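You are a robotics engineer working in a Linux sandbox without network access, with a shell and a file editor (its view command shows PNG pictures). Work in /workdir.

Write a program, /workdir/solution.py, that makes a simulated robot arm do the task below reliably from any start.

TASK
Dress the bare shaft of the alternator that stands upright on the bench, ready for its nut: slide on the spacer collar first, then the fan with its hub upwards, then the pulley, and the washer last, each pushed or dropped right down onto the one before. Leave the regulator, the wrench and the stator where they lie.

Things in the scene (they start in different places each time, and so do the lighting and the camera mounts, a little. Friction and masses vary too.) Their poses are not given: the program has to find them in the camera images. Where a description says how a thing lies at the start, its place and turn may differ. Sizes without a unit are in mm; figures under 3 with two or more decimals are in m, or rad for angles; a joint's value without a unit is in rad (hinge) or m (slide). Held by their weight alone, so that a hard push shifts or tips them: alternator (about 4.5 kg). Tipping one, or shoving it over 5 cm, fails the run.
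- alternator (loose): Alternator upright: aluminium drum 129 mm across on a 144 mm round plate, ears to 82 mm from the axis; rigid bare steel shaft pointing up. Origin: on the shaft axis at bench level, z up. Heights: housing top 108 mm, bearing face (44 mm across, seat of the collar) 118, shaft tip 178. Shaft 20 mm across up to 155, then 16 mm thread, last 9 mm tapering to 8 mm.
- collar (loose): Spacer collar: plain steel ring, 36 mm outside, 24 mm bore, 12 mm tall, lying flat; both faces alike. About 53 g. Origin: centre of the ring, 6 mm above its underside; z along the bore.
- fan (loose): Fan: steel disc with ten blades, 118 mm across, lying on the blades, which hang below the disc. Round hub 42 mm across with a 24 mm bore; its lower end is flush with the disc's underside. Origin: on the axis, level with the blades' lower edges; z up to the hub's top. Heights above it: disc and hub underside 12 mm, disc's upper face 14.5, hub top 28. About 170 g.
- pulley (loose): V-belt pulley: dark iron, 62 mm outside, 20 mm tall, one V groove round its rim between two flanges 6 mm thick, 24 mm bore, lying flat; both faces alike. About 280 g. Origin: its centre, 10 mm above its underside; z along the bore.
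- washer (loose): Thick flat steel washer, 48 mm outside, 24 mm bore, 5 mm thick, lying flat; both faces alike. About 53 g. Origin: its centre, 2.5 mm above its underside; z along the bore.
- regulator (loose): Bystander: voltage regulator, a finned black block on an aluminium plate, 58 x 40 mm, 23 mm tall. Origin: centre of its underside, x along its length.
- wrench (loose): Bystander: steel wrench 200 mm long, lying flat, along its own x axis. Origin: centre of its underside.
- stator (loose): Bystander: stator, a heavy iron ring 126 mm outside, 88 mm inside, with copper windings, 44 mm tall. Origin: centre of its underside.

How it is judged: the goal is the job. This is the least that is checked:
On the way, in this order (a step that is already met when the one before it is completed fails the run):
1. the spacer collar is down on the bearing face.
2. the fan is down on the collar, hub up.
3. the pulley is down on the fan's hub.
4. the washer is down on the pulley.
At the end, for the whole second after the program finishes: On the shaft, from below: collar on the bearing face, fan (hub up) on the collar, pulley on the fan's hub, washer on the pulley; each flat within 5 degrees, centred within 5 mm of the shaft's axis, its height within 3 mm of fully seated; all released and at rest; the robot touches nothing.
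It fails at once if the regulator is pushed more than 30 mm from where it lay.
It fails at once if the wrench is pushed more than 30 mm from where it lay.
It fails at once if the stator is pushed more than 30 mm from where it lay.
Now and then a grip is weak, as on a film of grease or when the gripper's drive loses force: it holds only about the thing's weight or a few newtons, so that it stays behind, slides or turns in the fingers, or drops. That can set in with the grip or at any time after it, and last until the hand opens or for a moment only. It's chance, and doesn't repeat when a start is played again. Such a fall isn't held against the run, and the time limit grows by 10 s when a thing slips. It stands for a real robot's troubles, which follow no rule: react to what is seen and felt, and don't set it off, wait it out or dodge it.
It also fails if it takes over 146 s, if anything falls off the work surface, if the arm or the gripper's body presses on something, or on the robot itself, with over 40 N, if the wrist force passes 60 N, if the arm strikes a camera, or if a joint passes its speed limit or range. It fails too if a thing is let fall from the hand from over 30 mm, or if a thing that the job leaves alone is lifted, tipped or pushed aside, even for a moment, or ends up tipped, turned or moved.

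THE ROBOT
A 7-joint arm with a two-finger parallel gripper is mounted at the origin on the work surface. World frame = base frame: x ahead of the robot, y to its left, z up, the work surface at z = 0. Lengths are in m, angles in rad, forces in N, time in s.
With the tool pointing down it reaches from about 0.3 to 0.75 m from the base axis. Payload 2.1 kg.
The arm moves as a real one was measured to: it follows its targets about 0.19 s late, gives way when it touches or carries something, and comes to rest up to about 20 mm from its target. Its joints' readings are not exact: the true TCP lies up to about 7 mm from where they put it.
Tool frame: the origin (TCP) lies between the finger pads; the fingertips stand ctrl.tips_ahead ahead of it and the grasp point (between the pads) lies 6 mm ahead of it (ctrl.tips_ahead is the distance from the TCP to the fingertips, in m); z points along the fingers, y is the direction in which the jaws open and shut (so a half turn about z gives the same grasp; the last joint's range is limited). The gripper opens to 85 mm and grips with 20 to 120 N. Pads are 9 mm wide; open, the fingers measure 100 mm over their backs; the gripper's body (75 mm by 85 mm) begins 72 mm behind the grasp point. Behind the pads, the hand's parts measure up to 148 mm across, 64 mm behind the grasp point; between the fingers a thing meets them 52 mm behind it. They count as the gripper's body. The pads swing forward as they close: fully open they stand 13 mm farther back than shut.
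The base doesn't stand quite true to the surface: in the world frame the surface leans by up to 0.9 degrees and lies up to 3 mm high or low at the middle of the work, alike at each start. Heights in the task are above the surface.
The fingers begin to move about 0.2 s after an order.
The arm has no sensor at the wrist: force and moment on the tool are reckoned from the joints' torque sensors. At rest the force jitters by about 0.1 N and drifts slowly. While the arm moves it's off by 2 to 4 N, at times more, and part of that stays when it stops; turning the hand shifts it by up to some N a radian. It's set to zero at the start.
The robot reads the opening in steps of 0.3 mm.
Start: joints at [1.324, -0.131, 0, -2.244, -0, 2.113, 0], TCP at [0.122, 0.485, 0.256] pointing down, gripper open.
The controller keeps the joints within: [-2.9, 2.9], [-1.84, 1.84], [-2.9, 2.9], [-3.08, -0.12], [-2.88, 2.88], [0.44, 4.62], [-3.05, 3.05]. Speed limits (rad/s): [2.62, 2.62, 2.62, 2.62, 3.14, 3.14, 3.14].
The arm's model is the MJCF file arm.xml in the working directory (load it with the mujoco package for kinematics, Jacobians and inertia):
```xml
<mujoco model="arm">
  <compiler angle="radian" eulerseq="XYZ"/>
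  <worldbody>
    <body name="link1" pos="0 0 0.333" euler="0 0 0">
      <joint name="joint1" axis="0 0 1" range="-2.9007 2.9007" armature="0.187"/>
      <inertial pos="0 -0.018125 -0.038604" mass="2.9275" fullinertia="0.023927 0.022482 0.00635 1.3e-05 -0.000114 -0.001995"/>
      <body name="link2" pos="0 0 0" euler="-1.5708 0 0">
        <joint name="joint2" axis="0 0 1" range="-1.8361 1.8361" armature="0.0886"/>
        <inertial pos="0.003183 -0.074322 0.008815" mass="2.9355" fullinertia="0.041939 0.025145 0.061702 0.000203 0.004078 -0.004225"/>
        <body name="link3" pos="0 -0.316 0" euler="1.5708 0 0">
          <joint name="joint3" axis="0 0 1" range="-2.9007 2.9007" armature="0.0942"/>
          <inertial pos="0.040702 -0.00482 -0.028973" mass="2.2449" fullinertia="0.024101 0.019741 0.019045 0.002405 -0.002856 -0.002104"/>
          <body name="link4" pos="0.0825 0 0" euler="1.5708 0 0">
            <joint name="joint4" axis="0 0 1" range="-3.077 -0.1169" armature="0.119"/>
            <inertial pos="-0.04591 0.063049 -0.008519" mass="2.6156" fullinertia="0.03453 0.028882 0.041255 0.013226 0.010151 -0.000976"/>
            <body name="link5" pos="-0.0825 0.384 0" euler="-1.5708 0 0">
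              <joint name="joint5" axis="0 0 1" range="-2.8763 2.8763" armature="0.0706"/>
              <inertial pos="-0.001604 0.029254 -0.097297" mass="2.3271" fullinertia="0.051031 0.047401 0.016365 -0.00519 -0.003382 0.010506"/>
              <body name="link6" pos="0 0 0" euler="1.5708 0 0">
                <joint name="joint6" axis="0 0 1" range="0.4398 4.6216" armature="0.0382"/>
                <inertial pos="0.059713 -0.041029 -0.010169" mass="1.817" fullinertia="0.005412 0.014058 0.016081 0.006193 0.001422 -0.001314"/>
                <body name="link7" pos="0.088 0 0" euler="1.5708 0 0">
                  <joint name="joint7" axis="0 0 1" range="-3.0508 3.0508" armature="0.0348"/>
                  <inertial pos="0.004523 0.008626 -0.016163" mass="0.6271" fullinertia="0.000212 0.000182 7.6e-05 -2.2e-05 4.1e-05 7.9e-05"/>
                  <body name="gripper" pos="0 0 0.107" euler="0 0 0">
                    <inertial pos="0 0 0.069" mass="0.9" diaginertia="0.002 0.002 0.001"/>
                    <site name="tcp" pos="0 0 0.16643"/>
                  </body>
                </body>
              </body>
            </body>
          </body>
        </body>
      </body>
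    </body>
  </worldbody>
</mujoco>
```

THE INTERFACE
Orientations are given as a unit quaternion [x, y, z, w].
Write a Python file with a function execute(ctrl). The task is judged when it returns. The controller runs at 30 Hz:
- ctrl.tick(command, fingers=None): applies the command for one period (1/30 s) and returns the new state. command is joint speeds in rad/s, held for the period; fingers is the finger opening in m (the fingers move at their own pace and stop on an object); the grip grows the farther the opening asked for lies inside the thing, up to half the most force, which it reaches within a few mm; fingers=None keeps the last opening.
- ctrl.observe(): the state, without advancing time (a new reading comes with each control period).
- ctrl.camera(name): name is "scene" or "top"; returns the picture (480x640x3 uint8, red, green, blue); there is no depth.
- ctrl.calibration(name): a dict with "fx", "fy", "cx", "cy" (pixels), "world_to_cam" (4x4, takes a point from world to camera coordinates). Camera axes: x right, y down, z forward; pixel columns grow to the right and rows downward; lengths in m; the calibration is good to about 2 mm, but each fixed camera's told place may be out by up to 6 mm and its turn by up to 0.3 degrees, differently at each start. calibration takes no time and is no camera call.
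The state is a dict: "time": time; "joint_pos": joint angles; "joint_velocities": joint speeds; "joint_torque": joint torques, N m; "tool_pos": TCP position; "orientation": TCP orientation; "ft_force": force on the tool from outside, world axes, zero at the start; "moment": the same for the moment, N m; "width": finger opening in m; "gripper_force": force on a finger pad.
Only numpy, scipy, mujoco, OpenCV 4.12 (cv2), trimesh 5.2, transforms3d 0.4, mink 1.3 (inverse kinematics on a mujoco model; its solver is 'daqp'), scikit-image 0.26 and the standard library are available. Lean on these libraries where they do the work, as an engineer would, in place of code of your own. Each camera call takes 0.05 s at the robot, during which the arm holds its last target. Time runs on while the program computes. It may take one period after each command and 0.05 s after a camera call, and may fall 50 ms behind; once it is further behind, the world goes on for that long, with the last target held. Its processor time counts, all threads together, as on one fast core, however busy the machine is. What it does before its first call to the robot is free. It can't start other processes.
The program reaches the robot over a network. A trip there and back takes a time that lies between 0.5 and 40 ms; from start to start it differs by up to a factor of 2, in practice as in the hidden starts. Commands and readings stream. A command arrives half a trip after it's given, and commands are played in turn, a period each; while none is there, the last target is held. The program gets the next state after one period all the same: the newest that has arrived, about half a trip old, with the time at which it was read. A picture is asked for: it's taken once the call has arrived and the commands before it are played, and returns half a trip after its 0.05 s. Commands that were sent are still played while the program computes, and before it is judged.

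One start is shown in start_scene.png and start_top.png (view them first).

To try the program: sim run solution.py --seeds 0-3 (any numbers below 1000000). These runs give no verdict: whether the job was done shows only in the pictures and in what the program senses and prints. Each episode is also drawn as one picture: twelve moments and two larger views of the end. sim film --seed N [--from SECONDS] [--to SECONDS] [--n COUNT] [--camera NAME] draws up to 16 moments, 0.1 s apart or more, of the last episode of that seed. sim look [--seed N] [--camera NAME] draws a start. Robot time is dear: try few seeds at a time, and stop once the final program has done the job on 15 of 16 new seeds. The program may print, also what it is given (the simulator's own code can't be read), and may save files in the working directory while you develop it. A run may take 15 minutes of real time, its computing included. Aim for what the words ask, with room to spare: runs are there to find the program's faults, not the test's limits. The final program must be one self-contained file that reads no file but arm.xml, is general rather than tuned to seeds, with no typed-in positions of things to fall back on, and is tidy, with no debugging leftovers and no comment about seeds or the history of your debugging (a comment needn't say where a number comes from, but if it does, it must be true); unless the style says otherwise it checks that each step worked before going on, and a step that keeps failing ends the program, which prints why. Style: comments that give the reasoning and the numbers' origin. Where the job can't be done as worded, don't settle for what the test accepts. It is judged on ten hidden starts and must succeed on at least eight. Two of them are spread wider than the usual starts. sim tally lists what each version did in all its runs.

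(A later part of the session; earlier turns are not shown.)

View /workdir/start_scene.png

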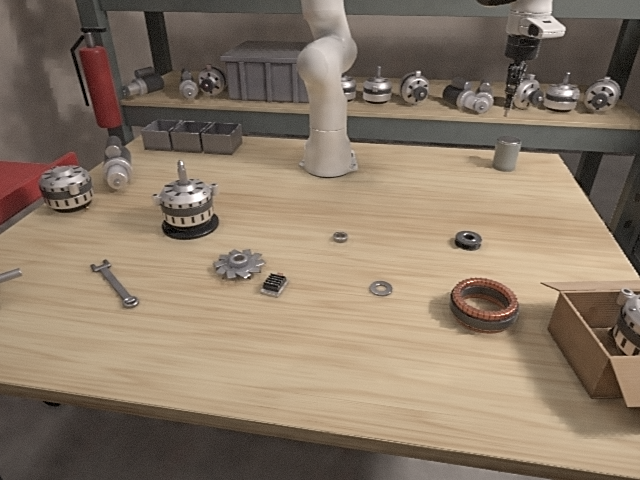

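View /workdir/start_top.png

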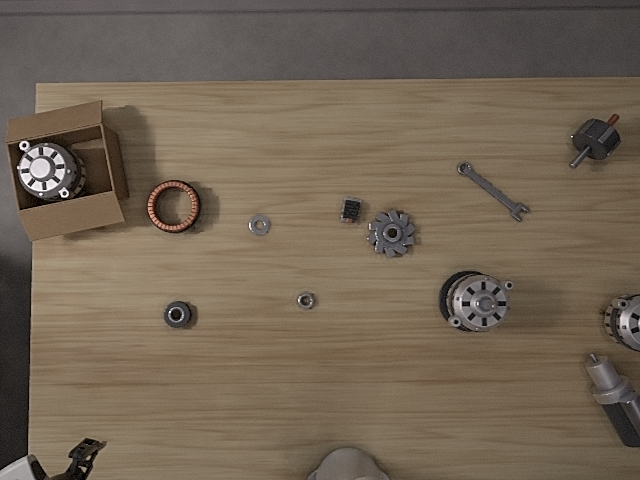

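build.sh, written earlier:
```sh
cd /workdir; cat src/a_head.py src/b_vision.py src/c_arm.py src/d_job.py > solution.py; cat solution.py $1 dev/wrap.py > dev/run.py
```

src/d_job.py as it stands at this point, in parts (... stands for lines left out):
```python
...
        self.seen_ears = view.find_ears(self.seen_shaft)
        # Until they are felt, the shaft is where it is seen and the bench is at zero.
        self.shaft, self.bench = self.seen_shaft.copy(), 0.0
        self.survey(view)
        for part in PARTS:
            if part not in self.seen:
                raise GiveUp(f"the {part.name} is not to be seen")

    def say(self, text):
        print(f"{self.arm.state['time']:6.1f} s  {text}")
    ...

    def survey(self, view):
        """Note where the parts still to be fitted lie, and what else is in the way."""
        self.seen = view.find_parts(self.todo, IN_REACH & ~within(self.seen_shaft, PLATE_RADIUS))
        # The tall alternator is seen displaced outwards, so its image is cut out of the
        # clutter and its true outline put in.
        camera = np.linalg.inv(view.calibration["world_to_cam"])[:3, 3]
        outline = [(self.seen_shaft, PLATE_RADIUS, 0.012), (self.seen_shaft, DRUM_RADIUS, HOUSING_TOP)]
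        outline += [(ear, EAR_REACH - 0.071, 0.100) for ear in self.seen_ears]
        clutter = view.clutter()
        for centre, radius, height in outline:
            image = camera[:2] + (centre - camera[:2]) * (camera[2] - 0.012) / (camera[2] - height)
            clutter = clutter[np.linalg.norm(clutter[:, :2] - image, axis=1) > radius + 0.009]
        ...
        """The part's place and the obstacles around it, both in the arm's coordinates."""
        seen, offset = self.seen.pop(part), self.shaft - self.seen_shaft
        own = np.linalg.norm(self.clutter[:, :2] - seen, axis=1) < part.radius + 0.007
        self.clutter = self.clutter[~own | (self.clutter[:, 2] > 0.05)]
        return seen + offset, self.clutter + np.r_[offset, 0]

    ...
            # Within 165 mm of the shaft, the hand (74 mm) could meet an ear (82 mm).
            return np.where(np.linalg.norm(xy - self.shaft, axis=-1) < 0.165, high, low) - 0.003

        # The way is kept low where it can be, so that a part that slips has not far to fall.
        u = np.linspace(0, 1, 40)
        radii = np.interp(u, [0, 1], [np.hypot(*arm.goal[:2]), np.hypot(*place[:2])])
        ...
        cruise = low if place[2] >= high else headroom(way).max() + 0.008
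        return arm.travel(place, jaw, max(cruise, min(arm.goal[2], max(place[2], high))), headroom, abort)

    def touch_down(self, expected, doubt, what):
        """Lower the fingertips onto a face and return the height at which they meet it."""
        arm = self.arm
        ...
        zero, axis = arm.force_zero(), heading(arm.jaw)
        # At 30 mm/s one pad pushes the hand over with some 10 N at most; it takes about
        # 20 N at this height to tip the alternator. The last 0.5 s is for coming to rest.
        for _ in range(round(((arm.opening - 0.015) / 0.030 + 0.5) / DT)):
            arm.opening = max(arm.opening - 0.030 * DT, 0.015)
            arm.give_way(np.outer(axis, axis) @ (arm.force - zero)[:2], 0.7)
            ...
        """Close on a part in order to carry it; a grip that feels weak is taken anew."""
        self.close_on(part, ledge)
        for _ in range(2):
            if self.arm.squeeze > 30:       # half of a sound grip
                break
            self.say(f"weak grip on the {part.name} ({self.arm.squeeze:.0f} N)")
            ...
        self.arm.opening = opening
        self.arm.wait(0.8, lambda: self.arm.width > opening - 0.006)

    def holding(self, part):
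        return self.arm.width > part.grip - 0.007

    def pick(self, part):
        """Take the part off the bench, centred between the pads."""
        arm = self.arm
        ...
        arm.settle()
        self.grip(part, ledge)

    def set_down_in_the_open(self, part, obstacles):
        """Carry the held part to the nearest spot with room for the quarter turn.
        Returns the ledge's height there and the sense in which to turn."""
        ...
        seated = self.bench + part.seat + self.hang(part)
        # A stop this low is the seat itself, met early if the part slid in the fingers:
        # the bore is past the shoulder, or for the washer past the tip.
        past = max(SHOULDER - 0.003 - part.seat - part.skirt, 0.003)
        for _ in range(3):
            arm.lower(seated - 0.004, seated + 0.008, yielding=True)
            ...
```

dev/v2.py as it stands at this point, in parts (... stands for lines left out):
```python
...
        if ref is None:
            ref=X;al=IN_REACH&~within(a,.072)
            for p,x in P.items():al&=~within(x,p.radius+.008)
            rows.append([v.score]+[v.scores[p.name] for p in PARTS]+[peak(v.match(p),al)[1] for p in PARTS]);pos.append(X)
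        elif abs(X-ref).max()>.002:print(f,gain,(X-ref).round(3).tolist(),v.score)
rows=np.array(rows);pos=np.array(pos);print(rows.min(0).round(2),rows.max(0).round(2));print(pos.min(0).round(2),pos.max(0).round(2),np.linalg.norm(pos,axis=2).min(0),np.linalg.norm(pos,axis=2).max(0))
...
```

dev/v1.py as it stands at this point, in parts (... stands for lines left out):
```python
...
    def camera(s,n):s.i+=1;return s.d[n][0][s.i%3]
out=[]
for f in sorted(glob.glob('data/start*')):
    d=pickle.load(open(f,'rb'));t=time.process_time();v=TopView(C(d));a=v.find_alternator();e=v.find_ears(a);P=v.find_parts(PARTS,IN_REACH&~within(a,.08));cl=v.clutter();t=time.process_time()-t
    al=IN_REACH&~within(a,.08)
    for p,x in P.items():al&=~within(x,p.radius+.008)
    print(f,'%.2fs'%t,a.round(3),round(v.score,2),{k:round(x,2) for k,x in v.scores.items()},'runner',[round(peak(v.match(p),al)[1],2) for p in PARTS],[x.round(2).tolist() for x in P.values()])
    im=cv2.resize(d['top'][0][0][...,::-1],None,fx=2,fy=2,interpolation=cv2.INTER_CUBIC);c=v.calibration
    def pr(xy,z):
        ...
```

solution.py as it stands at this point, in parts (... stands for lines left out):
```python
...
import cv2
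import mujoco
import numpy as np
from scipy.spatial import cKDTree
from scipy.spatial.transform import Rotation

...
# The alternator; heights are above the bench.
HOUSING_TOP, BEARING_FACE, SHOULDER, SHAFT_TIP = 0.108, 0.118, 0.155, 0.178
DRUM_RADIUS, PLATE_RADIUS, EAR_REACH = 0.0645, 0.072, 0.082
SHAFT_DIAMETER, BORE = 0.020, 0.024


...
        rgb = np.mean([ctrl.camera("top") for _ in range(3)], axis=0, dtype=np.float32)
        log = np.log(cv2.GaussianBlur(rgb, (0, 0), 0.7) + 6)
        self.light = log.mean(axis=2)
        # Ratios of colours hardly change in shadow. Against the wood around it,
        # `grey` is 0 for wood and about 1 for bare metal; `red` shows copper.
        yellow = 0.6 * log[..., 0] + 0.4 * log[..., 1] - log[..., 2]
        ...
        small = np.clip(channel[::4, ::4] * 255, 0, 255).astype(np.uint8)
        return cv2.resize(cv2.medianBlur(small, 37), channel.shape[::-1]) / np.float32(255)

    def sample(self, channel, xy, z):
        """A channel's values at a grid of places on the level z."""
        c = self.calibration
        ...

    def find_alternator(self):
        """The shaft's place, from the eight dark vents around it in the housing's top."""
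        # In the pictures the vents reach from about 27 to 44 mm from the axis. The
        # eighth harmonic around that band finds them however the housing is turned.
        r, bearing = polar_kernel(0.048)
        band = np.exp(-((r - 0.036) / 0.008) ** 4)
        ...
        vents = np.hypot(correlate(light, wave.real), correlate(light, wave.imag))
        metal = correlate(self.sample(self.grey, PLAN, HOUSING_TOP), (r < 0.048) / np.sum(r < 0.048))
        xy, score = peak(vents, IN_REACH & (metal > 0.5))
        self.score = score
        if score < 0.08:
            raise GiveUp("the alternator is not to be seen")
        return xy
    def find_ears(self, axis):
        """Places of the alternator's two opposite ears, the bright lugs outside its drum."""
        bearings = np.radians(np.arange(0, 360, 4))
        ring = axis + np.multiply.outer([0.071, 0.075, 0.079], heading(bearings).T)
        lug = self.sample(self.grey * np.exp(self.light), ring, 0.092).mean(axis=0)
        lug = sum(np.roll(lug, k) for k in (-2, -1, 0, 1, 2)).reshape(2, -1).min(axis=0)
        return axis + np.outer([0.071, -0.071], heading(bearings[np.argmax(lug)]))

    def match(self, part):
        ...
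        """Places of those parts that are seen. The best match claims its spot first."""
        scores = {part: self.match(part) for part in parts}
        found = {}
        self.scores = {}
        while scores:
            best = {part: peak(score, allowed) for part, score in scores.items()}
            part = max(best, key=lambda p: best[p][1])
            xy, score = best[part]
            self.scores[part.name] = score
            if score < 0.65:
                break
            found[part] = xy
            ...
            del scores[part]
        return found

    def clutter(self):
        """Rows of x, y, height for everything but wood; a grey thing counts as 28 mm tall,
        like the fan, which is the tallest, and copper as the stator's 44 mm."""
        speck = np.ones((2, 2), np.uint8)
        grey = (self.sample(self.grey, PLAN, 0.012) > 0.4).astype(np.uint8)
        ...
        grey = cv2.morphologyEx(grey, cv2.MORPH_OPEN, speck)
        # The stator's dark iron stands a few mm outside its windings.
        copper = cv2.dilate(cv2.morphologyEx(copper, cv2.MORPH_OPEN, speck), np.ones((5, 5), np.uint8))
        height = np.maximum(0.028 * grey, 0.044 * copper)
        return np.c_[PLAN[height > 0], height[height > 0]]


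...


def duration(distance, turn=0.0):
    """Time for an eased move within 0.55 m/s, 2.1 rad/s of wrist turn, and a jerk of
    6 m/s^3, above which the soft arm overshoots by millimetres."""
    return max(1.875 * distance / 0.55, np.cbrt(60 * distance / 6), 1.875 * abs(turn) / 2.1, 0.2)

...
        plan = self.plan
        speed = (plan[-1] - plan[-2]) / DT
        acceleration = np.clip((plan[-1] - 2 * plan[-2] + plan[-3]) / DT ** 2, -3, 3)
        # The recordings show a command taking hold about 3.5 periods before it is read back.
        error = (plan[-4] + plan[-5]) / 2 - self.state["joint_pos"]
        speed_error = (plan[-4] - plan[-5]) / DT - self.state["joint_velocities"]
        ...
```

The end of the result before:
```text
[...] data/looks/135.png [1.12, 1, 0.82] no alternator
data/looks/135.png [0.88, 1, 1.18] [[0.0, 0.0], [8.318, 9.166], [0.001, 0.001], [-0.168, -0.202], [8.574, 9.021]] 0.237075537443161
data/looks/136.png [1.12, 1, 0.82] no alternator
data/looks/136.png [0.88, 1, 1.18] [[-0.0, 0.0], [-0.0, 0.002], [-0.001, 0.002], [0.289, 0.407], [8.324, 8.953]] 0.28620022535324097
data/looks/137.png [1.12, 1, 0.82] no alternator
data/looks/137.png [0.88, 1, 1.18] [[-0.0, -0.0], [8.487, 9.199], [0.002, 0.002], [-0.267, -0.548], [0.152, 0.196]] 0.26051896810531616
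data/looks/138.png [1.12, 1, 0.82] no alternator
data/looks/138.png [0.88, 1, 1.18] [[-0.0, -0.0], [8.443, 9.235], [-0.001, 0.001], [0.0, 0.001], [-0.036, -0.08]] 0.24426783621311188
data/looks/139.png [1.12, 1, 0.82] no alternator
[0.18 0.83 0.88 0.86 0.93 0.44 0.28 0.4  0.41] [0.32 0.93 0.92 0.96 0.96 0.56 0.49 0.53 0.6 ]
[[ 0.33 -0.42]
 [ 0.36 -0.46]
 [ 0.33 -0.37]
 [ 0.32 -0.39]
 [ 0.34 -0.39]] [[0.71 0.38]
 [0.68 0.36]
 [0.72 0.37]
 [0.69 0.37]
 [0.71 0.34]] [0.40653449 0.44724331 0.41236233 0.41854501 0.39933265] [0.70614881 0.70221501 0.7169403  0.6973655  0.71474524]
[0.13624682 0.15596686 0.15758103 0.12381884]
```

```bash
cd /workdir; python - <<'E'
import re
exec(open('dev/ed.py').read())
between(V,"        # Ratios of colours","    def sample",'''        # Ratios of colours hardly change in shadow, and taken against the wood around
        # them they don't depend on the lamps' tint either. Bare metal is less yellow than
        # wood and covers over 1 % of the bench, so `grey` runs from 0 (wood) to 1 (metal).
        pale = -self._against_wood(0.6 * log[..., 0] + 0.4 * log[..., 1] - log[..., 2])
        metal = np.percentile(self.sample(pale, PLAN, 0.0)[IN_REACH], 99)
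        self.grey = np.clip(pale / np.float32(metal), 0, 1)
        self.red = self._against_wood(log[..., 0] - log[..., 1])

    @staticmethod
    def _against_wood(channel):
        """Take off the median over some 35 cm, in which the bench outweighs what lies on it."""
        small = np.clip((channel[::4, ::4] + 0.5) * 128, 0, 255).astype(np.uint8)
        wood = cv2.medianBlur(small, 37).astype(np.float32) / 128 - 0.5
        return channel - cv2.resize(wood, channel.shape[::-1])

''')
sub(V,'''        # In the pictures the vents reach from about 27 to 44 mm from the axis. The
        # eighth harmonic around that band finds them however the housing is turned.''','''        # In the pictures the vents lie about 36 mm from the axis. The eighth harmonic
        # around that circle finds them however the housing is turned; it scores about 0.25.''')
sub(V,"        self.score = score\n","")
sub(V,"        self.scores = {}\n","")
sub(V,"            self.scores[part.name] = score\n","")
sub(V,"            if score < 0.65:","            if score < 0.65:    # in sample pictures parts scored over 0.8, other things up to 0.6")
sub(V,"ring, 0.092)","ring, EAR_HEIGHT)")
sub(V,"[0.071, -0.071], heading","[EAR_CENTRE, -EAR_CENTRE], heading")
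sub(V,"[0.071, 0.075, 0.079], heading","EAR_CENTRE + np.array([0, 0.004, 0.008]), heading")
sub(V,'''    def clutter(self):
        """Rows of x, y, height for everything but wood; a grey thing counts as 28 mm tall,
        like the fan, which is the tallest, and copper as the stator's 44 mm."""''','''    def heights(self):
        """A plan of how tall things may be. A grey thing counts as 28 mm, like the fan,
        which is the tallest of the small ones, and copper as the stator's 44 mm."""''')
sub(V,'''        height = np.maximum(0.028 * grey, 0.044 * copper)
        return np.c_[PLAN[height > 0], height[height > 0]]''','''        return np.maximum(0.028 * grey, 0.044 * copper)''')
sub(H,"SHAFT_DIAMETER, BORE","EAR_CENTRE, EAR_HEIGHT = 0.071, 0.095     # estimated from pictures\nSHAFT_DIAMETER, BORE")
sub(A,"# The recordings show a command taking hold about 3.5 periods before it is read back.","# In the recordings a command shows in the readings about 3.5 periods later.")
sub(A,'''wrist turn, and a jerk of
    6 m/s^3, above which the soft arm overshoots by millimetres."""''','''wrist turn (two thirds of
    its limit) and a jerk of 6 m/s^3, which keeps the soft arm's overshoot small."""''')
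s=open(J).read()
s=re.sub(r' *self\.say\(f"(pinch|close|pick|ledge|stop) .*\n','',s);open(J,'w').write(s)
sub(J,'''        self.survey(view)
        for part in PARTS:
            if part not in self.seen:
                raise GiveUp(f"the {part.name} is not to be seen")
''','''        self.search_area = IN_REACH & ~within(self.seen_shaft, PLATE_RADIUS)
        self.missed_jaw = None
        self.survey(view)
        others = view.heights() > 0
        for part in PARTS:
            if part not in self.seen:
                raise GiveUp(f"the {part.name} is not to be seen")
            others &= ~within(self.seen[part], part.radius + 0.012)
        # A dropped part is not looked for within 10 mm of the other things, so that the
        # wrench's ring, say, can't be taken for it.
        self.search_area &= distance_transform_edt(~others, sampling=CELL) > 0.010
''')
sub(H,"from scipy.spatial import","from scipy.ndimage import distance_transform_edt\nfrom scipy.spatial import")
sub(J,"self.todo, IN_REACH & ~within(self.seen_shaft, PLATE_RADIUS))","self.todo, self.search_area)")
sub(J,"EAR_REACH - 0.071, 0.100)","EAR_REACH - EAR_CENTRE, EAR_HEIGHT)")
sub(J,"        clutter = view.clutter()\n","        heights = view.heights()\n        clutter = np.c_[PLAN[heights > 0], heights[heights > 0]]    # rows of x, y, height\n")
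sub(J,"~own | (self.clutter[:, 2] > 0.05)]","~own | (self.clutter[:, 2] >= EAR_HEIGHT)]")
between(J,"        # The way is kept low","    def touch_down",'''        if hang and place[2] >= high:
            cruise = low    # a part is raised late, so that it has less far to fall if it slips
        else:
            u = np.linspace(0, 1, 40)
            radii = np.interp(u, [0, 1], [np.hypot(*arm.goal[:2]), np.hypot(*place[:2])])
            way = (radii * heading(np.interp(u, [0, 1], [azimuth(arm.goal), azimuth(place)]))).T
            cruise = max(headroom(way).max() + 0.008, arm.goal[2], place[2])
        return arm.travel(place, jaw, cruise, headroom, abort)

''')
sub(J,"if self.arm.squeeze > 30:       # half of a sound grip","if self.arm.squeeze > 50:       # a sound grip reads about 60 N")
sub(J,'''    def holding(self, part):
''','''    def holding(self, part):
        """Empty jaws close by all of SQUEEZE; a held part reads up to 3 mm too narrow."""
''')
between(J,"    def pick(self","    def set_down_in_the_open",'''    def choose_bearing(self, xy, room):
        """The jaws' bearing for the first closing, and the sense of the quarter turn after
        it; that is None if there is no room for the turn."""
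        arm = self.arm
        options = []
        for sense in (1, -1):
            for jaw, gap in zip(JAWS, quarter_room(room, sense)):
                jaw = arm.nearest_jaw(jaw, xy, sense * np.pi / 2)
                # 20 mm of room is ample; beyond that, the least turning of the wrist decides.
                cost = (abs(jaw - azimuth(xy) - arm.jaw + azimuth(arm.goal))
                        + abs(jaw + sense * np.pi / 2 - azimuth(xy) - np.pi / 2))
                if self.missed_jaw is not None:
                    # A finger may have landed on the part, so come at it crosswise now.
                    cost += 12 * np.cos(jaw - self.missed_jaw) ** 2
                options.append((min(gap, 0.020) - 0.0003 * cost, gap, jaw, sense))
        _, gap, jaw, sense = max(options)
        # The camera's offset, felt at the shaft, may be some 8 mm different across the bench.
        if gap > 0.009:
            return jaw, sense
        return arm.nearest_jaw(JAWS[np.argmax(room)], xy), None

    def pick(self, part):
        """Take hold of the part on the bench, centred between the pads."""
        arm = self.arm
        xy, obstacles = self.take_from_survey(part)
        wide = arm.opening = min(part.grip + 0.030, FULLY_OPEN)
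        jaw, sense = self.choose_bearing(xy, hand_room(obstacles, xy, part.ledge, wide))
        self.travel(np.r_[xy, self.bench + part.height + 0.016 - swing(wide)], jaw)
        arm.settle(0.002)
        # The bench's lean and the readings' error can put its height off by about 10 mm.
        self.missed_jaw = jaw
        ledge = self.touch_down(self.bench + part.ledge, 0.014, "the bench")
        if sense is None:
            self.grip(part, ledge)
            ledge, sense = self.set_down_in_the_open(part, obstacles)
        else:
            self.close_on(part, ledge)
        self.missed_jaw = None
        # The part is now centred along the jaws; turning about this spot keeps that.
        centre, wide = arm.pos[:2].copy(), wide - 0.004
        self.let_go(wide)
        arm.move(np.r_[centre, ledge + 0.002 - swing(wide)], arm.jaw + sense * np.pi / 2)
        arm.settle()
        self.grip(part, ledge)

''')
sub(J,"part.seat - part.skirt, 0.003)","part.seat - part.skirt, 0.003)")
sub(J,"        for _ in range(round(((arm.opening","        for _ in range(round(((arm.opening")
E
sh dev/build.sh
python - <<'E'
s=open('/workdir/dev/v2.py').read()
s=s.replace("rows.append([v.score]+[v.scores[p.name] for p in PARTS]","rows.append([peak(v.match(p),within(P[p],.01))[1] for p in PARTS]").replace(",v.score)",")")
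open('/workdir/dev/v2.py','w').write(s)
s=open('/workdir/dev/v1.py').read()
s=s.replace("cl=v.clutter()","h=v.heights();cl=np.c_[PLAN[h>0],h[h>0]]").replace("round(v.score,2),{k:round(x,2) for k,x in v.scores.items()},","")
open('/workdir/dev/v1.py','w').write(s)
E
python dev/v2.py; python dev/v1.py | cut -c1-110; cat src/d_job.py
```

View /workdir/pics/t0.png

```text
[0.83 0.88 0.86 0.93 0.44 0.28 0.4  0.41] [0.93 0.92 0.95 0.96 0.56 0.46 0.53 0.6 ]
[[ 0.33 -0.42]
 [ 0.36 -0.46]
 [ 0.33 -0.37]
 [ 0.32 -0.39]
 [ 0.34 -0.4 ]] [[0.71 0.38]
 [0.68 0.36]
 [0.72 0.37]
 [0.69 0.37]
 [0.71 0.34]] [0.40653449 0.44727155 0.41225773 0.41843247 0.39926762] [0.70614881 0.70216425 0.71714905 0.69736552 0.71470299]
[0.13631122 0.156068   0.15765678 0.12381073]
data/start_205985.pk 0.41s [0.38  0.271] runner [0.5, 0.35, 0.49, 0.56] [[0.51, -0.35], [0.42, 0.03], [0.6, -0
data/start_243520.pk 0.39s [ 0.619 -0.071] runner [0.52, 0.35, 0.47, 0.57] [[0.51, -0.22], [0.46, 0.02], [0.36
data/start_306252.pk 0.38s [0.498 0.291] runner [0.54, 0.36, 0.55, 0.61] [[0.48, -0.08], [0.55, -0.18], [0.63,
data/start_322456.pk 0.37s [ 0.703 -0.104] runner [0.54, 0.35, 0.45, 0.52] [[0.57, -0.19], [0.56, 0.27], [0.5,
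data/start_334394.pk 0.37s [ 0.378 -0.344] runner [0.51, 0.34, 0.45, 0.51] [[0.53, -0.04], [0.52, 0.28], [0.56
data/start_417769.pk 0.38s [0.539 0.03 ] runner [0.5, 0.36, 0.5, 0.56] [[0.45, 0.32], [0.38, -0.36], [0.67, 0.
data/start_479169.pk 0.39s [0.432 0.045] runner [0.51, 0.34, 0.48, 0.57] [[0.44, -0.26], [0.54, 0.27], [0.59, 
data/start_525739.pk 0.37s [0.339 0.326] runner [0.48, 0.36, 0.46, 0.51] [[0.58, -0.02], [0.63, 0.12], [0.47, 
data/start_534153.pk 0.37s [ 0.423 -0.284] runner [0.5, 0.36, 0.48, 0.58] [[0.58, 0.4], [0.66, -0.08], [0.45, 
data/start_537415.pk 0.37s [ 0.623 -0.187] runner [0.52, 0.36, 0.46, 0.57] [[0.46, -0.34], [0.58, 0.17], [0.45
data/start_573546.pk 0.43s [0.584 0.088] runner [0.52, 0.36, 0.42, 0.49] [[0.56, -0.31], [0.33, 0.3], [0.62, 0
data/start_591387.pk 0.38s [0.388 0.267] runner [0.53, 0.36, 0.47, 0.55] [[0.59, 0.11], [0.48, -0.24], [0.58, 
data/start_611867.pk 0.38s [ 0.413 -0.132] runner [0.46, 0.37, 0.49, 0.43] [[0.57, 0.23], [0.3, -0.34], [0.61,
data/start_627291.pk 0.39s [ 0.51  -0.066] runner [0.48, 0.39, 0.39, 0.46] [[0.45, 0.32], [0.42, -0.33], [0.68
data/start_652381.pk 0.37s [ 0.402 -0.209] runner [0.5, 0.35, 0.45, 0.49] [[0.53, -0.11], [0.53, 0.22], [0.54,
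data/start_660645.pk 0.40s [0.545 0.029] runner [0.46, 0.34, 0.41, 0.45] [[0.62, 0.24], [0.51, -0.33], [0.49, 
data/start_692873.pk 0.39s [0.465 0.055] runner [0.53, 0.39, 0.46, 0.57] [[0.37, -0.32], [0.64, -0.18], [0.33,
# ---------------------------------------------------------------- the job

TIP_GAP = 0.0008        # fingertips over the ledge in a grip: most of the washer's 5 mm is held
SQUEEZE = 0.011         # asking for this much less than a part's width gives the full 60 N
PRESS_OPENING = 0.026   # passes the 20 mm shaft, yet lands on the collar's 36 mm face
JAWS = np.radians(np.arange(0, 180, 7.5))
QUARTER = len(JAWS) // 2


def hand_boxes(opening):
    """The hand as boxes: half length along the jaws, half width, underside above the tips.
    Pads and body are as described; the carriers and links are measured from pictures."""
    half = opening / 2
    return np.array([[half + 0.008, 0.005, 0.0], [half + 0.015, 0.008, 0.017],
                     [half + 0.032, 0.018, 0.048], [0.066, 0.020, 0.085], [0.043, 0.038, 0.085]])


def circle(centre, radius, height):
    xy = centre + radius * heading(np.arange(0, 2 * np.pi, 0.004 / radius)).T
    return np.c_[xy, np.full(len(xy), height)]


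def hand_room(obstacles, xy, tips, opening):
    """For each bearing in JAWS, the gap between the hand at xy and the nearest obstacle."""
    near = obstacles[np.linalg.norm(obstacles[:, :2] - xy, axis=1) < 0.11]
    along = np.abs((near[:, :2] - xy) @ heading(JAWS))
    beside = np.abs((near[:, :2] - xy) @ heading(JAWS + np.pi / 2))
    room = np.full(len(JAWS), 0.03)
    for length, width, underside in hand_boxes(opening):
        gap = np.sqrt(np.maximum(along - length, 0) ** 2 + np.maximum(beside - width, 0) ** 2
                      + np.maximum(tips + underside - near[:, 2:], 0) ** 2)
        room = np.minimum(room, gap.min(axis=0, initial=np.inf))
    return room


def quarter_room(room, sense):
    """The least room met on a quarter turn from each bearing, in the sense +1 or -1."""
    return np.min([np.roll(room, -sense * k) for k in range(QUARTER + 1)], axis=0)


class Job:
    def __init__(self, ctrl):
        self.ctrl = ctrl
        self.arm = Arm(ctrl)
        self.park = self.arm.goal.copy()    # out of the top camera's view of the work
        self.todo = list(PARTS)
        view = TopView(ctrl)
        self.seen_shaft = view.find_alternator()
        self.seen_ears = view.find_ears(self.seen_shaft)
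        # Until they are felt, the shaft is where it is seen and the bench is at zero.
        self.shaft, self.bench = self.seen_shaft.copy(), 0.0
        self.search_area = IN_REACH & ~within(self.seen_shaft, PLATE_RADIUS)
        self.missed_jaw = None
        self.survey(view)
        others = view.heights() > 0
        for part in PARTS:
            if part not in self.seen:
                raise GiveUp(f"the {part.name} is not to be seen")
            others &= ~within(self.seen[part], part.radius + 0.012)
        # A dropped part is not looked for within 10 mm of the other things, so that the
        # wrench's ring, say, can't be taken for it.
        self.search_area &= distance_transform_edt(~others, sampling=CELL) > 0.010

    def say(self, text):
        print(f"{self.arm.state['time']:6.1f} s  {text}")

    # What lies where

    def survey(self, view):
        """Note where the parts still to be fitted lie, and what else is in the way."""
        self.seen = view.find_parts(self.todo, self.search_area)
        # The tall alternator is seen displaced outwards, so its image is cut out of the
        # clutter and its true outline put in.
        camera = np.linalg.inv(view.calibration["world_to_cam"])[:3, 3]
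        outline = [(self.seen_shaft, PLATE_RADIUS, 0.012), (self.seen_shaft, DRUM_RADIUS, HOUSING_TOP)]
        outline += [(ear, EAR_REACH - EAR_CENTRE, EAR_HEIGHT) for ear in self.seen_ears]
        heights = view.heights()
        clutter = np.c_[PLAN[heights > 0], heights[heights > 0]]    # rows of x, y, height
        for centre, radius, height in outline:
            image = camera[:2] + (centre - camera[:2]) * (camera[2] - 0.012) / (camera[2] - height)
            clutter = clutter[np.linalg.norm(clutter[:, :2] - image, axis=1) > radius + 0.009]
        self.clutter = np.vstack([clutter] + [circle(*shape) for shape in outline])

    def look_again(self):
        """Park the arm on the nearer side of the bench and survey it anew."""
        park = self.park * [1, 1 if self.arm.goal[1] > 0 else -1, 1]
        self.travel(park, azimuth(park) + np.pi / 2)
        self.arm.settle(0.003)
        self.survey(TopView(self.ctrl))

    def take_from_survey(self, part):
        """The part's place and the obstacles around it, both in the arm's coordinates."""
        seen, offset = self.seen.pop(part), self.shaft - self.seen_shaft
        own = np.linalg.norm(self.clutter[:, :2] - seen, axis=1) < part.radius + 0.007
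        self.clutter = self.clutter[~own | (self.clutter[:, 2] >= EAR_HEIGHT)]
        return seen + offset, self.clutter + np.r_[offset, 0]

    # Getting about

    def headroom_over_shaft(self, hang):
        return self.bench + hang + SHAFT_TIP + 0.008

    def travel(self, place, jaw, hang=0.0, abort=lambda: False):
        """Move the hand, with a part reaching `hang` below it, clear of everything."""
        arm = self.arm
        low = self.bench + hang + 0.062     # over the 44 mm stator, wherever the bench leans
        high = self.headroom_over_shaft(hang)

        def headroom(xy):
            # Within 165 mm of the shaft, the hand (74 mm) could meet an ear (82 mm).
            return np.where(np.linalg.norm(xy - self.shaft, axis=-1) < 0.165, high, low) - 0.003

        if hang and place[2] >= high:
            cruise = low    # a part is raised late, so that it has less far to fall if it slips
        else:
            u = np.linspace(0, 1, 40)
            radii = np.interp(u, [0, 1], [np.hypot(*arm.goal[:2]), np.hypot(*place[:2])])
            way = (radii * heading(np.interp(u, [0, 1], [azimuth(arm.goal), azimuth(place)]))).T
            cruise = max(headroom(way).max() + 0.008, arm.goal[2], place[2])
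        return arm.travel(place, jaw, cruise, headroom, abort)

    def touch_down(self, expected, doubt, what):
        """Lower the fingertips onto a face and return the height at which they meet it."""
        arm = self.arm
        if not arm.lower(expected - doubt - swing(arm.width), expected + doubt - swing(arm.width)):
            raise StepFailed(f"the fingertips did not meet {what}")
        arm.wait(2 * DT)
        return arm.pos[2] + swing(arm.width)

    # The shaft

    def pinch_shaft(self):
        """Close slowly on the shaft, giving way to it. True if it ends up between the pads."""
        arm = self.arm
        zero, axis = arm.force_zero(), heading(arm.jaw)
        # At 30 mm/s one pad pushes the hand over with some 10 N at most; it takes about
        # 20 N at this height to tip the alternator. The last 0.5 s is for coming to rest.
        for _ in range(round(((arm.opening - 0.015) / 0.030 + 0.5) / DT)):
            arm.opening = max(arm.opening - 0.030 * DT, 0.015)
            arm.give_way(np.outer(axis, axis) @ (arm.force - zero)[:2], 0.7)
            arm.step()
        return arm.width > 0.016

    def feel_shaft(self):
        """Find the shaft's axis and the bench's height in the arm's own coordinates."""
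        arm = self.arm
        # The hand straddles the shaft with 23 mm to spare on each side, more than the
        # errors of camera and arm together, and with its tips well above the housing.
        wide = arm.opening = 0.066
        ahead = azimuth(self.shaft) + np.pi / 2
        self.travel(np.r_[self.shaft, SHAFT_TIP + 0.025], ahead - np.pi / 4)
        arm.move_z(BEARING_FACE + 0.014)
        misses = square = 0     # closings in a row that missed, or had the shaft's full width
        for _ in range(7):
            arm.settle()
            if self.pinch_shaft():
                axis = heading(arm.jaw)
                self.shaft = self.shaft + axis * (axis @ (arm.pos[:2] - self.shaft))
                misses, square = 0, square + 1 if arm.width > SHAFT_DIAMETER - 0.0012 else 0
            else:
                misses, square = misses + 1, 0
            if square == 2:
                break
            arm.opening = 0.040 if square else wide
            arm.wait(0.8, lambda: arm.width > arm.opening - 0.008)
            # If the narrow pads miss both ways, the shaft stands on a diagonal.
            turn = np.pi / 4 if misses == 2 else np.pi / 2
            arm.move(np.r_[self.shaft, arm.goal[2]], arm.jaw + np.copysign(turn, ahead - arm.jaw))
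        else:
            raise GiveUp("the fingers did not find the shaft")
        arm.opening = PRESS_OPENING
        arm.wait(0.6, lambda: arm.width > PRESS_OPENING - 0.002)
        arm.move(np.r_[self.shaft, arm.goal[2]])
        self.bench = self.touch_down(BEARING_FACE, 0.014, "the bearing face") - BEARING_FACE
        self.say("shaft felt %.1f, %.1f mm from where it was seen; bench at %.1f mm"
                 % (*(self.shaft - self.seen_shaft) * 1e3, self.bench * 1e3))

    # Picking up

    def close_on(self, part, ledge):
        """Close at 60 mm/s, raising the hand so that the swinging tips skim the ledge."""
        arm = self.arm
        # The fingers answer 0.2 s late and the arm sooner, so the arm's cue is 2 periods old.
        cues = deque([arm.opening] * 3, maxlen=3)
        while cues[0] > part.grip - SQUEEZE:
            arm.opening = max(arm.opening - 0.060 * DT, part.grip - SQUEEZE)
            cues.append(arm.opening)
            z = ledge + TIP_GAP - swing(max(cues[0], part.grip))
            arm.goal = arm.goal + UP * np.clip(z - arm.goal[2], -0.001, 0.001)
            arm.step()
        arm.wait(0.25)
        if not self.holding(part) or arm.width > part.grip + 0.004:
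            raise StepFailed(f"the jaws closed to {arm.width * 1e3:.0f} mm, not on the {part.name}")

    def grip(self, part, ledge):
        """Close on a part in order to carry it; a grip that feels weak is taken anew."""
        self.close_on(part, ledge)
        for _ in range(2):
            if self.arm.squeeze > 50:       # a sound grip reads about 60 N
                break
            self.say(f"weak grip on the {part.name} ({self.arm.squeeze:.0f} N)")
            self.let_go(part.grip + 0.012)
            self.close_on(part, ledge)

    def let_go(self, opening):
        self.arm.opening = opening
        self.arm.wait(0.8, lambda: self.arm.width > opening - 0.006)

    def holding(self, part):
        """Empty jaws close by all of SQUEEZE; a held part reads up to 3 mm too narrow."""
        return self.arm.width > part.grip - 0.007

    def choose_bearing(self, xy, room):
        """The jaws' bearing for the first closing, and the sense of the quarter turn after
        it; that is None if there is no room for the turn."""
        arm = self.arm
        options = []
        for sense in (1, -1):
            for jaw, gap in zip(JAWS, quarter_room(room, sense)):
                jaw = arm.nearest_jaw(jaw, xy, sense * np.pi / 2)
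                # 20 mm of room is ample; beyond that, the least turning of the wrist decides.
                cost = (abs(jaw - azimuth(xy) - arm.jaw + azimuth(arm.goal))
                        + abs(jaw + sense * np.pi / 2 - azimuth(xy) - np.pi / 2))
                if self.missed_jaw is not None:
                    # A finger may have landed on the part, so come at it crosswise now.
                    cost += 12 * np.cos(jaw - self.missed_jaw) ** 2
                options.append((min(gap, 0.020) - 0.0003 * cost, gap, jaw, sense))
        _, gap, jaw, sense = max(options)
        # The camera's offset, felt at the shaft, may be some 8 mm different across the bench.
        if gap > 0.009:
            return jaw, sense
        return arm.nearest_jaw(JAWS[np.argmax(room)], xy), None

    def pick(self, part):
        """Take hold of the part on the bench, centred between the pads."""
        arm = self.arm
        xy, obstacles = self.take_from_survey(part)
        wide = arm.opening = min(part.grip + 0.030, FULLY_OPEN)
        jaw, sense = self.choose_bearing(xy, hand_room(obstacles, xy, part.ledge, wide))
        self.travel(np.r_[xy, self.bench + part.height + 0.016 - swing(wide)], jaw)
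        arm.settle(0.002)
        # The bench's lean and the readings' error can put its height off by about 10 mm.
        self.missed_jaw = jaw
        ledge = self.touch_down(self.bench + part.ledge, 0.014, "the bench")
        if sense is None:
            self.grip(part, ledge)
            ledge, sense = self.set_down_in_the_open(part, obstacles)
        else:
            self.close_on(part, ledge)
        self.missed_jaw = None
        # The part is now centred along the jaws; turning about this spot keeps that.
        centre, wide = arm.pos[:2].copy(), wide - 0.004
        self.let_go(wide)
        arm.move(np.r_[centre, ledge + 0.002 - swing(wide)], arm.jaw + sense * np.pi / 2)
        arm.settle()
        self.grip(part, ledge)

    def set_down_in_the_open(self, part, obstacles):
        """Carry the held part to the nearest spot with room for the quarter turn.
        Returns the ledge's height there and the sense in which to turn."""
        arm = self.arm
        sense = -1 if arm.jaw - azimuth(arm.goal) > np.pi / 2 else 1
        bearing = round(arm.jaw / JAWS[1]) % len(JAWS)
        tree = cKDTree(obstacles[:, :2])
        spots = (arm.goal[:2] + distance * heading(angle)
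                 for distance in np.arange(0.02, 0.25, 0.02) for angle in np.radians(range(0, 360, 30)))
        for xy in spots:
            if (0.35 < np.hypot(*xy) < 0.72 and tree.query(xy)[0] > part.radius + 0.015
                    and np.linalg.norm(xy - self.shaft) > 0.17
                    and quarter_room(hand_room(obstacles, xy, part.ledge, FULLY_OPEN), sense)[bearing] > 0.010):
                break
        else:
            raise GiveUp(f"there is no room to turn the hand about the {part.name}")
        self.say(f"moving the {part.name} to a clear spot")
        return self.set_down(part, xy, arm.jaw), sense

    def carry(self, part, place, jaw):
        """Travel with the part in the hand. The way leaves room for it to slide down as far
        as the fingers could still hold it."""
        slide = part.height - part.ledge
        if not self.travel(place, jaw, self.hang(part) + slide, lambda: not self.holding(part)):
            raise StepFailed(f"the {part.name} slipped out of the hand")

    def set_down(self, part, xy, jaw):
        """Put the held part on the bench, and return the height of its ledge there."""
        self.carry(part, np.r_[xy, self.bench + self.hang(part) + 0.025], jaw)
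        self.arm.settle(0.002)
        return self.touch_down(self.bench + part.ledge + TIP_GAP, 0.012, "the bench") - TIP_GAP

    @staticmethod
    def hang(part):
        """How far the held part's underside is below the hand's place."""
        return part.ledge + TIP_GAP - swing(part.grip)

    # Fitting

    def wrist_at(self, xy):
        """A jaw bearing at xy near the present one, with the wrist within 45 degrees of its middle."""
        return azimuth(xy) + np.clip(self.arm.jaw - azimuth(self.arm.goal), np.pi / 4, 3 * np.pi / 4)

    def thread_on(self, part):
        """Carry the held part over the shaft and slide it down."""
        arm = self.arm
        origin, origin_jaw = arm.goal[:2], arm.jaw
        over = self.headroom_over_shaft(self.hang(part) + part.height - part.ledge)
        self.carry(part, np.r_[self.shaft, over], self.wrist_at(self.shaft))
        arm.settle()
        if not self.slide_down(part):
            # It is too high to be let go here, so it goes back to be gripped anew.
            self.set_down(part, origin, origin_jaw)
            raise StepFailed(f"the {part.name} would not go down the shaft")

    def slide_down(self, part):
        """Lower the held part along the shaft. False if it sticks, still held, more than
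        22 mm above its seat; from less it may be let go (30 mm are allowed)."""
        arm = self.arm
        seated = self.bench + part.seat + self.hang(part)
        # A stop this low is the seat itself, met early if the part slid in the fingers:
        # the bore is past the shoulder, or for the washer past the tip.
        past = max(SHOULDER - 0.003 - part.seat - part.skirt, 0.003)
        for _ in range(3):
            arm.lower(seated - 0.004, seated + 0.008, yielding=True)
            if arm.pos[2] < seated + past or not self.holding(part) or not self.wriggle():
                break
        return arm.pos[2] < seated + 0.022 or not self.holding(part)

    def wriggle(self):
        """Free a part that has caught on the shaft's tip or shoulder: lean on it and
        spiral outwards until it drops. False if it doesn't."""
        arm = self.arm
        start = arm.goal.copy()
        for t in np.arange(DT, 4.0, DT):
            arm.goal = start + np.r_[min(0.001 + 0.002 * t, 0.008) * heading(2 * np.pi * t), -0.003]
            arm.step()
            if arm.pos[2] < start[2] - 0.0018:
                arm.rest_at(arm.pos)
                arm.wait(0.3)
                return True
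        arm.move(start)
        return False

    def press(self, part):
        """From above, press on the part's top face; returns how far too high that is.
        With no part there, the fingertips go on down, and the answer is negative."""
        arm = self.arm
        top = self.bench + part.seat + part.height
        arm.opening = PRESS_OPENING
        arm.wait(0.9, lambda: arm.width < PRESS_OPENING + 0.001)
        arm.lower(top - 0.004, top + 0.008, push=7.0)
        arm.wait(2 * DT)
        return arm.pos[2] + swing(arm.width) - top

    def release_and_rise(self, part):
        arm = self.arm
        self.let_go(part.grip + 0.014)
        underside = max(arm.pos[2] - self.hang(part), self.bench + part.seat)
        arm.move(np.r_[self.shaft, underside + part.height + 0.006])

    def press_home(self, part):
        """Make sure that the part is seated. One that hangs on the shaft, as after a slip,
        is gripped where it hangs, each time from another side, and slid on down."""
        arm = self.arm
        for _ in range(3):
            proud = self.press(part)
            # 2 mm is within the 3 mm asked, and tells the 5 mm washer from none.
            if abs(proud) < 0.002:
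                return proud
            if proud < 0:
                raise StepFailed(f"the {part.name} is not on the shaft")
            self.say(f"the {part.name} hangs {proud * 1e3:.0f} mm above its seat")
            ledge = self.bench + part.seat + proud + part.ledge
            arm.move_z(arm.goal[2] + 0.006)
            arm.opening = min(part.grip + 0.026, FULLY_OPEN)
            turn = np.copysign(np.pi / 2, azimuth(self.shaft) + np.pi / 2 - arm.jaw)
            arm.move(np.r_[self.shaft, arm.goal[2]], arm.jaw + turn)
            arm.lower(ledge + 0.002 - swing(arm.width))
            self.grip(part, arm.pos[2] + swing(arm.width))
            if not self.slide_down(part):
                break
            self.release_and_rise(part)
        raise GiveUp(f"the {part.name} is jammed on the shaft")

    def fit(self, part):
        arm = self.arm
        for attempt in range(5):
            try:
                if attempt:
                    self.let_go(min(arm.width + 0.016, FULLY_OPEN))
                    self.look_again()
                if part in self.seen:
                    self.pick(part)
                    self.thread_on(part)
                    self.release_and_rise(part)
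                else:
                    self.say(f"the {part.name} is not on the bench; it may have fallen onto the shaft")
                    self.travel(np.r_[self.shaft, self.headroom_over_shaft(part.height)],
                                self.wrist_at(self.shaft))
                    arm.settle()
                proud = self.press_home(part)
            except StepFailed as trouble:
                self.say(trouble)
            else:
                self.say(f"{part.name} seated, its top {proud * 1e3:+.1f} mm from the drawing")
                self.todo.remove(part)
                return
        raise GiveUp(f"the {part.name} could not be fitted in five tries")

    def run(self):
        self.feel_shaft()
        for part in PARTS:
            self.fit(part)
        self.arm.move_z(self.bench + SHAFT_TIP + 0.05)
        self.arm.wait(0.3)
        self.say("all four parts are on the shaft")


def execute(ctrl):
    try:
        Job(ctrl).run()
    except (GiveUp, StepFailed) as reason:
        print(f"Stopped: {reason}.")
```

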